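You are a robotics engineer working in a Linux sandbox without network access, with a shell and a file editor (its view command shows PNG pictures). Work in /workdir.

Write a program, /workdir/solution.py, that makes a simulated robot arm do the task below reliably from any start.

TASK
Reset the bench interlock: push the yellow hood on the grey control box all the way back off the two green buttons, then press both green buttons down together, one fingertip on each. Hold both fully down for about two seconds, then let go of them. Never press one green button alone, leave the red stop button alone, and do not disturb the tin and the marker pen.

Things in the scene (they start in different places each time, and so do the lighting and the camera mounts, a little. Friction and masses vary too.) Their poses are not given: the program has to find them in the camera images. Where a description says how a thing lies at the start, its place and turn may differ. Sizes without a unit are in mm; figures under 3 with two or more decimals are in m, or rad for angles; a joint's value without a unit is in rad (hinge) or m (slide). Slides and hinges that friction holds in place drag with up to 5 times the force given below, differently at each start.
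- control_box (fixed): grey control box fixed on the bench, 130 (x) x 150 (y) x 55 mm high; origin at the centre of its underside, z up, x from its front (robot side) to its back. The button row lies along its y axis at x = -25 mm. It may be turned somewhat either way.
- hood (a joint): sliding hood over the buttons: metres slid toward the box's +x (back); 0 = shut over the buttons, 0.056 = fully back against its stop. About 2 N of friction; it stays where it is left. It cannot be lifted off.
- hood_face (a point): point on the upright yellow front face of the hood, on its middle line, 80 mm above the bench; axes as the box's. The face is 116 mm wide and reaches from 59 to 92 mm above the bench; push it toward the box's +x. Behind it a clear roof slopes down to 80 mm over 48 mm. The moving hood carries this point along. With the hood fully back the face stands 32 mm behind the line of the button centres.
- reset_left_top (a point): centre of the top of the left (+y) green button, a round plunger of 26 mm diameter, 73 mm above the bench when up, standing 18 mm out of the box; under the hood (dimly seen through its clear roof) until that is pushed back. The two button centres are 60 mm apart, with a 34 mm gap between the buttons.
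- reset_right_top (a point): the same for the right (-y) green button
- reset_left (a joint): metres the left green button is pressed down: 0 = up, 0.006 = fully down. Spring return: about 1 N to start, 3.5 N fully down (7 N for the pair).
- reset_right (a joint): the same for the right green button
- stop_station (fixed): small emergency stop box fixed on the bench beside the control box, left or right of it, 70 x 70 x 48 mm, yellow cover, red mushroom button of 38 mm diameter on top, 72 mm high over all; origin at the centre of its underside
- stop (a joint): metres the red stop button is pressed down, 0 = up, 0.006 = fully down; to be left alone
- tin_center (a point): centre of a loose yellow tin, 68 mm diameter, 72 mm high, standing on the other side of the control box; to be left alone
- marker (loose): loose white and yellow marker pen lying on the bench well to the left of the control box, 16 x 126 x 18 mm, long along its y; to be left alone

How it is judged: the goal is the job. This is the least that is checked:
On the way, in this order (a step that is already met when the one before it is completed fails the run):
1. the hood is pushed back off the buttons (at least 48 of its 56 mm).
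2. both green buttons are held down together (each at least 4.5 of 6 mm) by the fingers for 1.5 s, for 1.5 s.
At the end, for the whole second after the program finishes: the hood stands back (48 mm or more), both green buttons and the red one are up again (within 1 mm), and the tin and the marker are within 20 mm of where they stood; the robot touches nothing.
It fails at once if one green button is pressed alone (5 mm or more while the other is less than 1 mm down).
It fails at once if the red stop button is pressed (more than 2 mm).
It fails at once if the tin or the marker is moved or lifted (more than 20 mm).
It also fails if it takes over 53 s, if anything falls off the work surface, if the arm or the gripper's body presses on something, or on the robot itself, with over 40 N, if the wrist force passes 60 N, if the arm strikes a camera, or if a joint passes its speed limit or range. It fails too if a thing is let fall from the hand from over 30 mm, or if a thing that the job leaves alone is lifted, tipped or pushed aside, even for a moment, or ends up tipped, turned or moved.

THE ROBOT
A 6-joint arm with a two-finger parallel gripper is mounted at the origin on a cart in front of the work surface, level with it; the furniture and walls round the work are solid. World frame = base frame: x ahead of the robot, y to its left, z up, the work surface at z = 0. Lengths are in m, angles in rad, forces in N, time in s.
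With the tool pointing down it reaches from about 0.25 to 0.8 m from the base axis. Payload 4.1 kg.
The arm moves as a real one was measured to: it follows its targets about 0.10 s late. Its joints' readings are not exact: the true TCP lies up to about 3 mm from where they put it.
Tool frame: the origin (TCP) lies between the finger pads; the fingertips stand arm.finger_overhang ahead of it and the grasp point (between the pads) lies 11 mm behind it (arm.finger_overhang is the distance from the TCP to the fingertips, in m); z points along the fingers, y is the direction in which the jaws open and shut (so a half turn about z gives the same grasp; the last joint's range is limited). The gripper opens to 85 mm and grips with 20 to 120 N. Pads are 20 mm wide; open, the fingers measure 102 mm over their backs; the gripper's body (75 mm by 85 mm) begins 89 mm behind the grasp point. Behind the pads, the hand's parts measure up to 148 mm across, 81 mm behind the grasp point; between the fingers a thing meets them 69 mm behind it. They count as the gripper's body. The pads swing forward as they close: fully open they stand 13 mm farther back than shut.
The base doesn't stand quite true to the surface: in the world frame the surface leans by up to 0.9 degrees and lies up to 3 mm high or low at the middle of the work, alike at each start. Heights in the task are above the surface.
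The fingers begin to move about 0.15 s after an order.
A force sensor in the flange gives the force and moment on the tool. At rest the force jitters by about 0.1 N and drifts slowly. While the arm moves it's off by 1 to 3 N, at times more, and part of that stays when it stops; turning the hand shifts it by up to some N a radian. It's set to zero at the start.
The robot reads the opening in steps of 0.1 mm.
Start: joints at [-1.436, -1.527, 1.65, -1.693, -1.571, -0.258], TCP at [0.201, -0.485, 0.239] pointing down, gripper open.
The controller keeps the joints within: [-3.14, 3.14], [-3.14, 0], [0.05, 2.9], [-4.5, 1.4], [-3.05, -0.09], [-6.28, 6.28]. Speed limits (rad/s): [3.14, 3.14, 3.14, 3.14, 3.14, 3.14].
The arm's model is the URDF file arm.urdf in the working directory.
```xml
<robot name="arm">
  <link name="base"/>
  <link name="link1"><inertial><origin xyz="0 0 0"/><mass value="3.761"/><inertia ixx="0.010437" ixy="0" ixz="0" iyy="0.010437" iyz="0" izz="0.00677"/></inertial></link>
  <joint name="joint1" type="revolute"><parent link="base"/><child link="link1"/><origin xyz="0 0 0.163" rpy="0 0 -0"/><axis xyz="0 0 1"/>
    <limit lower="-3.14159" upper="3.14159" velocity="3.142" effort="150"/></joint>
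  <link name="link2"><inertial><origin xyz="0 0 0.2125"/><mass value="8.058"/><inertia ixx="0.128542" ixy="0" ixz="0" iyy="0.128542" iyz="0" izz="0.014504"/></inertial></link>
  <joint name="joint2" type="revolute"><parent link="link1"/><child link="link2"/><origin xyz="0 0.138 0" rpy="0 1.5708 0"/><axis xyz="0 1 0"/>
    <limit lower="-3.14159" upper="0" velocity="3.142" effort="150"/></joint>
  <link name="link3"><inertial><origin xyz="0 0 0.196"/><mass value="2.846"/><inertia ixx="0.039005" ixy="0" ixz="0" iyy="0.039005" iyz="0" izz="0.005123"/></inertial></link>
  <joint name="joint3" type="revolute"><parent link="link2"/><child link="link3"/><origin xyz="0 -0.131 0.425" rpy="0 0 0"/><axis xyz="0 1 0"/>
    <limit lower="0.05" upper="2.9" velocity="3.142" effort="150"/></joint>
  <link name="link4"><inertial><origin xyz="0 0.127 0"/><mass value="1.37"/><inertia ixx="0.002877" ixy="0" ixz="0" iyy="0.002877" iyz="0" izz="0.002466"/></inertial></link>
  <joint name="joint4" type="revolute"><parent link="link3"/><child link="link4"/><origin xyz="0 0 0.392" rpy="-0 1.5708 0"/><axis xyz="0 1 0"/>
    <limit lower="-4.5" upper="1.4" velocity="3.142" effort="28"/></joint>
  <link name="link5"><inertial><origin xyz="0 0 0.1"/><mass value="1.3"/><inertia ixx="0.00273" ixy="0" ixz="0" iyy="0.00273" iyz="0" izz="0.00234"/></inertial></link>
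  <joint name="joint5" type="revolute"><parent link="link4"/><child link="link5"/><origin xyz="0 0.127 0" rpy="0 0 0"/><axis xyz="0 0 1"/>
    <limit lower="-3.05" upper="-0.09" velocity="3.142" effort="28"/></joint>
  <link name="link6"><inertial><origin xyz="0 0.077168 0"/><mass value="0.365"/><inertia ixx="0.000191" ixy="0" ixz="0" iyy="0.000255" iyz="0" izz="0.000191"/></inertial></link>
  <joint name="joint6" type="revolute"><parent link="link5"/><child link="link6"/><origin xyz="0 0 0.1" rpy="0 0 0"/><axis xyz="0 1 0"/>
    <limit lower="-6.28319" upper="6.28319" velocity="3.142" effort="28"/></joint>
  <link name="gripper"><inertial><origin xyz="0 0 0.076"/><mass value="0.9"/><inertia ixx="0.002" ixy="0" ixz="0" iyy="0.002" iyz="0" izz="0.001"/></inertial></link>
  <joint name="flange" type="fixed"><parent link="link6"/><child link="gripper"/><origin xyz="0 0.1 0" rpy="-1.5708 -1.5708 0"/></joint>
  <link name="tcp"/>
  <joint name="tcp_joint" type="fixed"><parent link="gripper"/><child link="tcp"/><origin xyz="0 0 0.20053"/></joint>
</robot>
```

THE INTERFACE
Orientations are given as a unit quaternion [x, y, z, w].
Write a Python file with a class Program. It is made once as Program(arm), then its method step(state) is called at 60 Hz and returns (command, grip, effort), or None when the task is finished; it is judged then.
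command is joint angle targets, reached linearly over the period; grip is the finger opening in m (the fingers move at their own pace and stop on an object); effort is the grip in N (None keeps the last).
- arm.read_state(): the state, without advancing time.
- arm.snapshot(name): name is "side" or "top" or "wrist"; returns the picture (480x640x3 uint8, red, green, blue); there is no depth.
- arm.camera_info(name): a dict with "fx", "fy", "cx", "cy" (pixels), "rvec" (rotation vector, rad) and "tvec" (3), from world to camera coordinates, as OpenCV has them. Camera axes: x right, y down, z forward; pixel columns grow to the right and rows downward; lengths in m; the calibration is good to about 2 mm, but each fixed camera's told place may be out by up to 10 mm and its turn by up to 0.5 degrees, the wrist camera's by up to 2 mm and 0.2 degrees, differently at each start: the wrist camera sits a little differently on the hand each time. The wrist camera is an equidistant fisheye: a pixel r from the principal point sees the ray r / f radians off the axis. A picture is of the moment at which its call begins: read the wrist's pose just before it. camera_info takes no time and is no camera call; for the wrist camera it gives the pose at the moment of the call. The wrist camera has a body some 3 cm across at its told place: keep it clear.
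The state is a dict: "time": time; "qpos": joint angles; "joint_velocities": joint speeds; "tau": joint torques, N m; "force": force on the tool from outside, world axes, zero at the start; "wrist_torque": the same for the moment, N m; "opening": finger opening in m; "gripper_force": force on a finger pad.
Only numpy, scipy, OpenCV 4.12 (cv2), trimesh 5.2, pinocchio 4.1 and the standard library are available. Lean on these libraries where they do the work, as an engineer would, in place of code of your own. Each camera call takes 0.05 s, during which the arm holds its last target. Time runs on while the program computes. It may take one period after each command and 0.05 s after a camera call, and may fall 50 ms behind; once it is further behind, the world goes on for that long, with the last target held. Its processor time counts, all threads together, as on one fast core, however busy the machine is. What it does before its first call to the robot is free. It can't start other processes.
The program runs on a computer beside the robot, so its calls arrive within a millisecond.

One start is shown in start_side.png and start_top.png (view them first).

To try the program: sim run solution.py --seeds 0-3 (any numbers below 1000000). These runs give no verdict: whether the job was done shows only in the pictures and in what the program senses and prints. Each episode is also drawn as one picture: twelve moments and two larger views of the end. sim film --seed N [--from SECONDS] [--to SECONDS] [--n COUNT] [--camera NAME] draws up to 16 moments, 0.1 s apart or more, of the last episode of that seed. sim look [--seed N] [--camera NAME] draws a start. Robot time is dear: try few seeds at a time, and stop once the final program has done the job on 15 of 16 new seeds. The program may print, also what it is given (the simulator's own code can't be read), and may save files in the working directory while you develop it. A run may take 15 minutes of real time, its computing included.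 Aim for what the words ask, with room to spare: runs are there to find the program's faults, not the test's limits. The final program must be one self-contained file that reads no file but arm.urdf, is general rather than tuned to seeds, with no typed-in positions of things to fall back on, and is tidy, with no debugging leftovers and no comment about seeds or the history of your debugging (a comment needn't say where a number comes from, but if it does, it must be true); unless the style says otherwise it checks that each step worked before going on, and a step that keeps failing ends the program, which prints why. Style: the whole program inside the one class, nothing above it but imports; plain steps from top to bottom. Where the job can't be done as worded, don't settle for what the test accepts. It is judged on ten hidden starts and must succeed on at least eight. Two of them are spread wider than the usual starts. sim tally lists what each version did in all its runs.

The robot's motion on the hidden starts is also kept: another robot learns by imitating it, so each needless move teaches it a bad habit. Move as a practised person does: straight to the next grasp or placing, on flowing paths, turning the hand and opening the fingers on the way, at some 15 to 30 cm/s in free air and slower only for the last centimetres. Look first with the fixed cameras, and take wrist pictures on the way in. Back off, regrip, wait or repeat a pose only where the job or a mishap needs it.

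View /workdir/start_side.png

View /workdir/start_top.png

```bash
cd /workdir; ls -la; sim --help; cat arm.urdf | head -50; nproc
```

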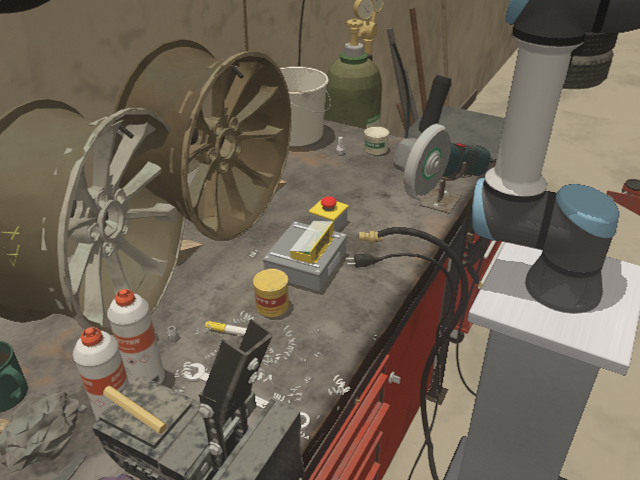

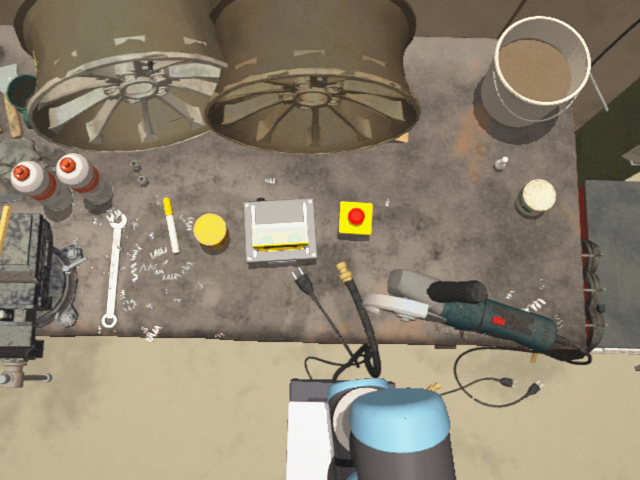

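```text
total 928
drwxr-xr-x  3 agent agent   4096 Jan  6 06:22 .
drwxr-xr-x 23 root  root    4096 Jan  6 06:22 ..
-rw-r--r--  1 agent agent   2854 Jan  1  1970 arm.urdf
drwxr-xr-x  2 agent agent   4096 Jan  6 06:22 pics
-rw-r--r--  1 agent agent 432842 Jan  1  1970 start_side.png
-rw-r--r--  1 agent agent 497515 Jan  1  1970 start_top.png
usage: sim [-h] {run,look,film,tally} ...

positional arguments:
  {run,look,film,tally}

options:
  -h, --help            show this help message and exit
<robot name="arm">
  <link name="base"/>
  <link name="link1"><inertial><origin xyz="0 0 0"/><mass value="3.761"/><inertia ixx="0.010437" ixy="0" ixz="0" iyy="0.010437" iyz="0" izz="0.00677"/></inertial></link>
  <joint name="joint1" type="revolute"><parent link="base"/><child link="link1"/><origin xyz="0 0 0.163" rpy="0 0 -0"/><axis xyz="0 0 1"/>
    <limit lower="-3.14159" upper="3.14159" velocity="3.142" effort="150"/></joint>
  <link name="link2"><inertial><origin xyz="0 0 0.2125"/><mass value="8.058"/><inertia ixx="0.128542" ixy="0" ixz="0" iyy="0.128542" iyz="0" izz="0.014504"/></inertial></link>
  <joint name="joint2" type="revolute"><parent link="link1"/><child link="link2"/><origin xyz="0 0.138 0" rpy="0 1.5708 0"/><axis xyz="0 1 0"/>
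    <limit lower="-3.14159" upper="0" velocity="3.142" effort="150"/></joint>
  <link name="link3"><inertial><origin xyz="0 0 0.196"/><mass value="2.846"/><inertia ixx="0.039005" ixy="0" ixz="0" iyy="0.039005" iyz="0" izz="0.005123"/></inertial></link>
  <joint name="joint3" type="revolute"><parent link="link2"/><child link="link3"/><origin xyz="0 -0.131 0.425" rpy="0 0 0"/><axis xyz="0 1 0"/>
    <limit lower="0.05" upper="2.9" velocity="3.142" effort="150"/></joint>
  <link name="link4"><inertial><origin xyz="0 0.127 0"/><mass value="1.37"/><inertia ixx="0.002877" ixy="0" ixz="0" iyy="0.002877" iyz="0" izz="0.002466"/></inertial></link>
  <joint name="joint4" type="revolute"><parent link="link3"/><child link="link4"/><origin xyz="0 0 0.392" rpy="-0 1.5708 0"/><axis xyz="0 1 0"/>
    <limit lower="-4.5" upper="1.4" velocity="3.142" effort="28"/></joint>
  <link name="link5"><inertial><origin xyz="0 0 0.1"/><mass value="1.3"/><inertia ixx="0.00273" ixy="0" ixz="0" iyy="0.00273" iyz="0" izz="0.00234"/></inertial></link>
  <joint name="joint5" type="revolute"><parent link="link4"/><child link="link5"/><origin xyz="0 0.127 0" rpy="0 0 0"/><axis xyz="0 0 1"/>
    <limit lower="-3.05" upper="-0.09" velocity="3.142" effort="28"/></joint>
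  <link name="link6"><inertial><origin xyz="0 0.077168 0"/><mass value="0.365"/><inertia ixx="0.000191" ixy="0" ixz="0" iyy="0.000255" iyz="0" izz="0.000191"/></inertial></link>
  <joint name="joint6" type="revolute"><parent link="link5"/><child link="link6"/><origin xyz="0 0 0.1" rpy="0 0 0"/><axis xyz="0 1 0"/>
    <limit lower="-6.28319" upper="6.28319" velocity="3.142" effort="28"/></joint>
  <link name="gripper"><inertial><origin xyz="0 0 0.076"/><mass value="0.9"/><inertia ixx="0.002" ixy="0" ixz="0" iyy="0.002" iyz="0" izz="0.001"/></inertial></link>
  <joint name="flange" type="fixed"><parent link="link6"/><child link="gripper"/><origin xyz="0 0.1 0" rpy="-1.5708 -1.5708 0"/></joint>
  <link name="tcp"/>
  <joint name="tcp_joint" type="fixed"><parent link="gripper"/><child link="tcp"/><origin xyz="0 0 0.20053"/></joint>
</robot>4
```

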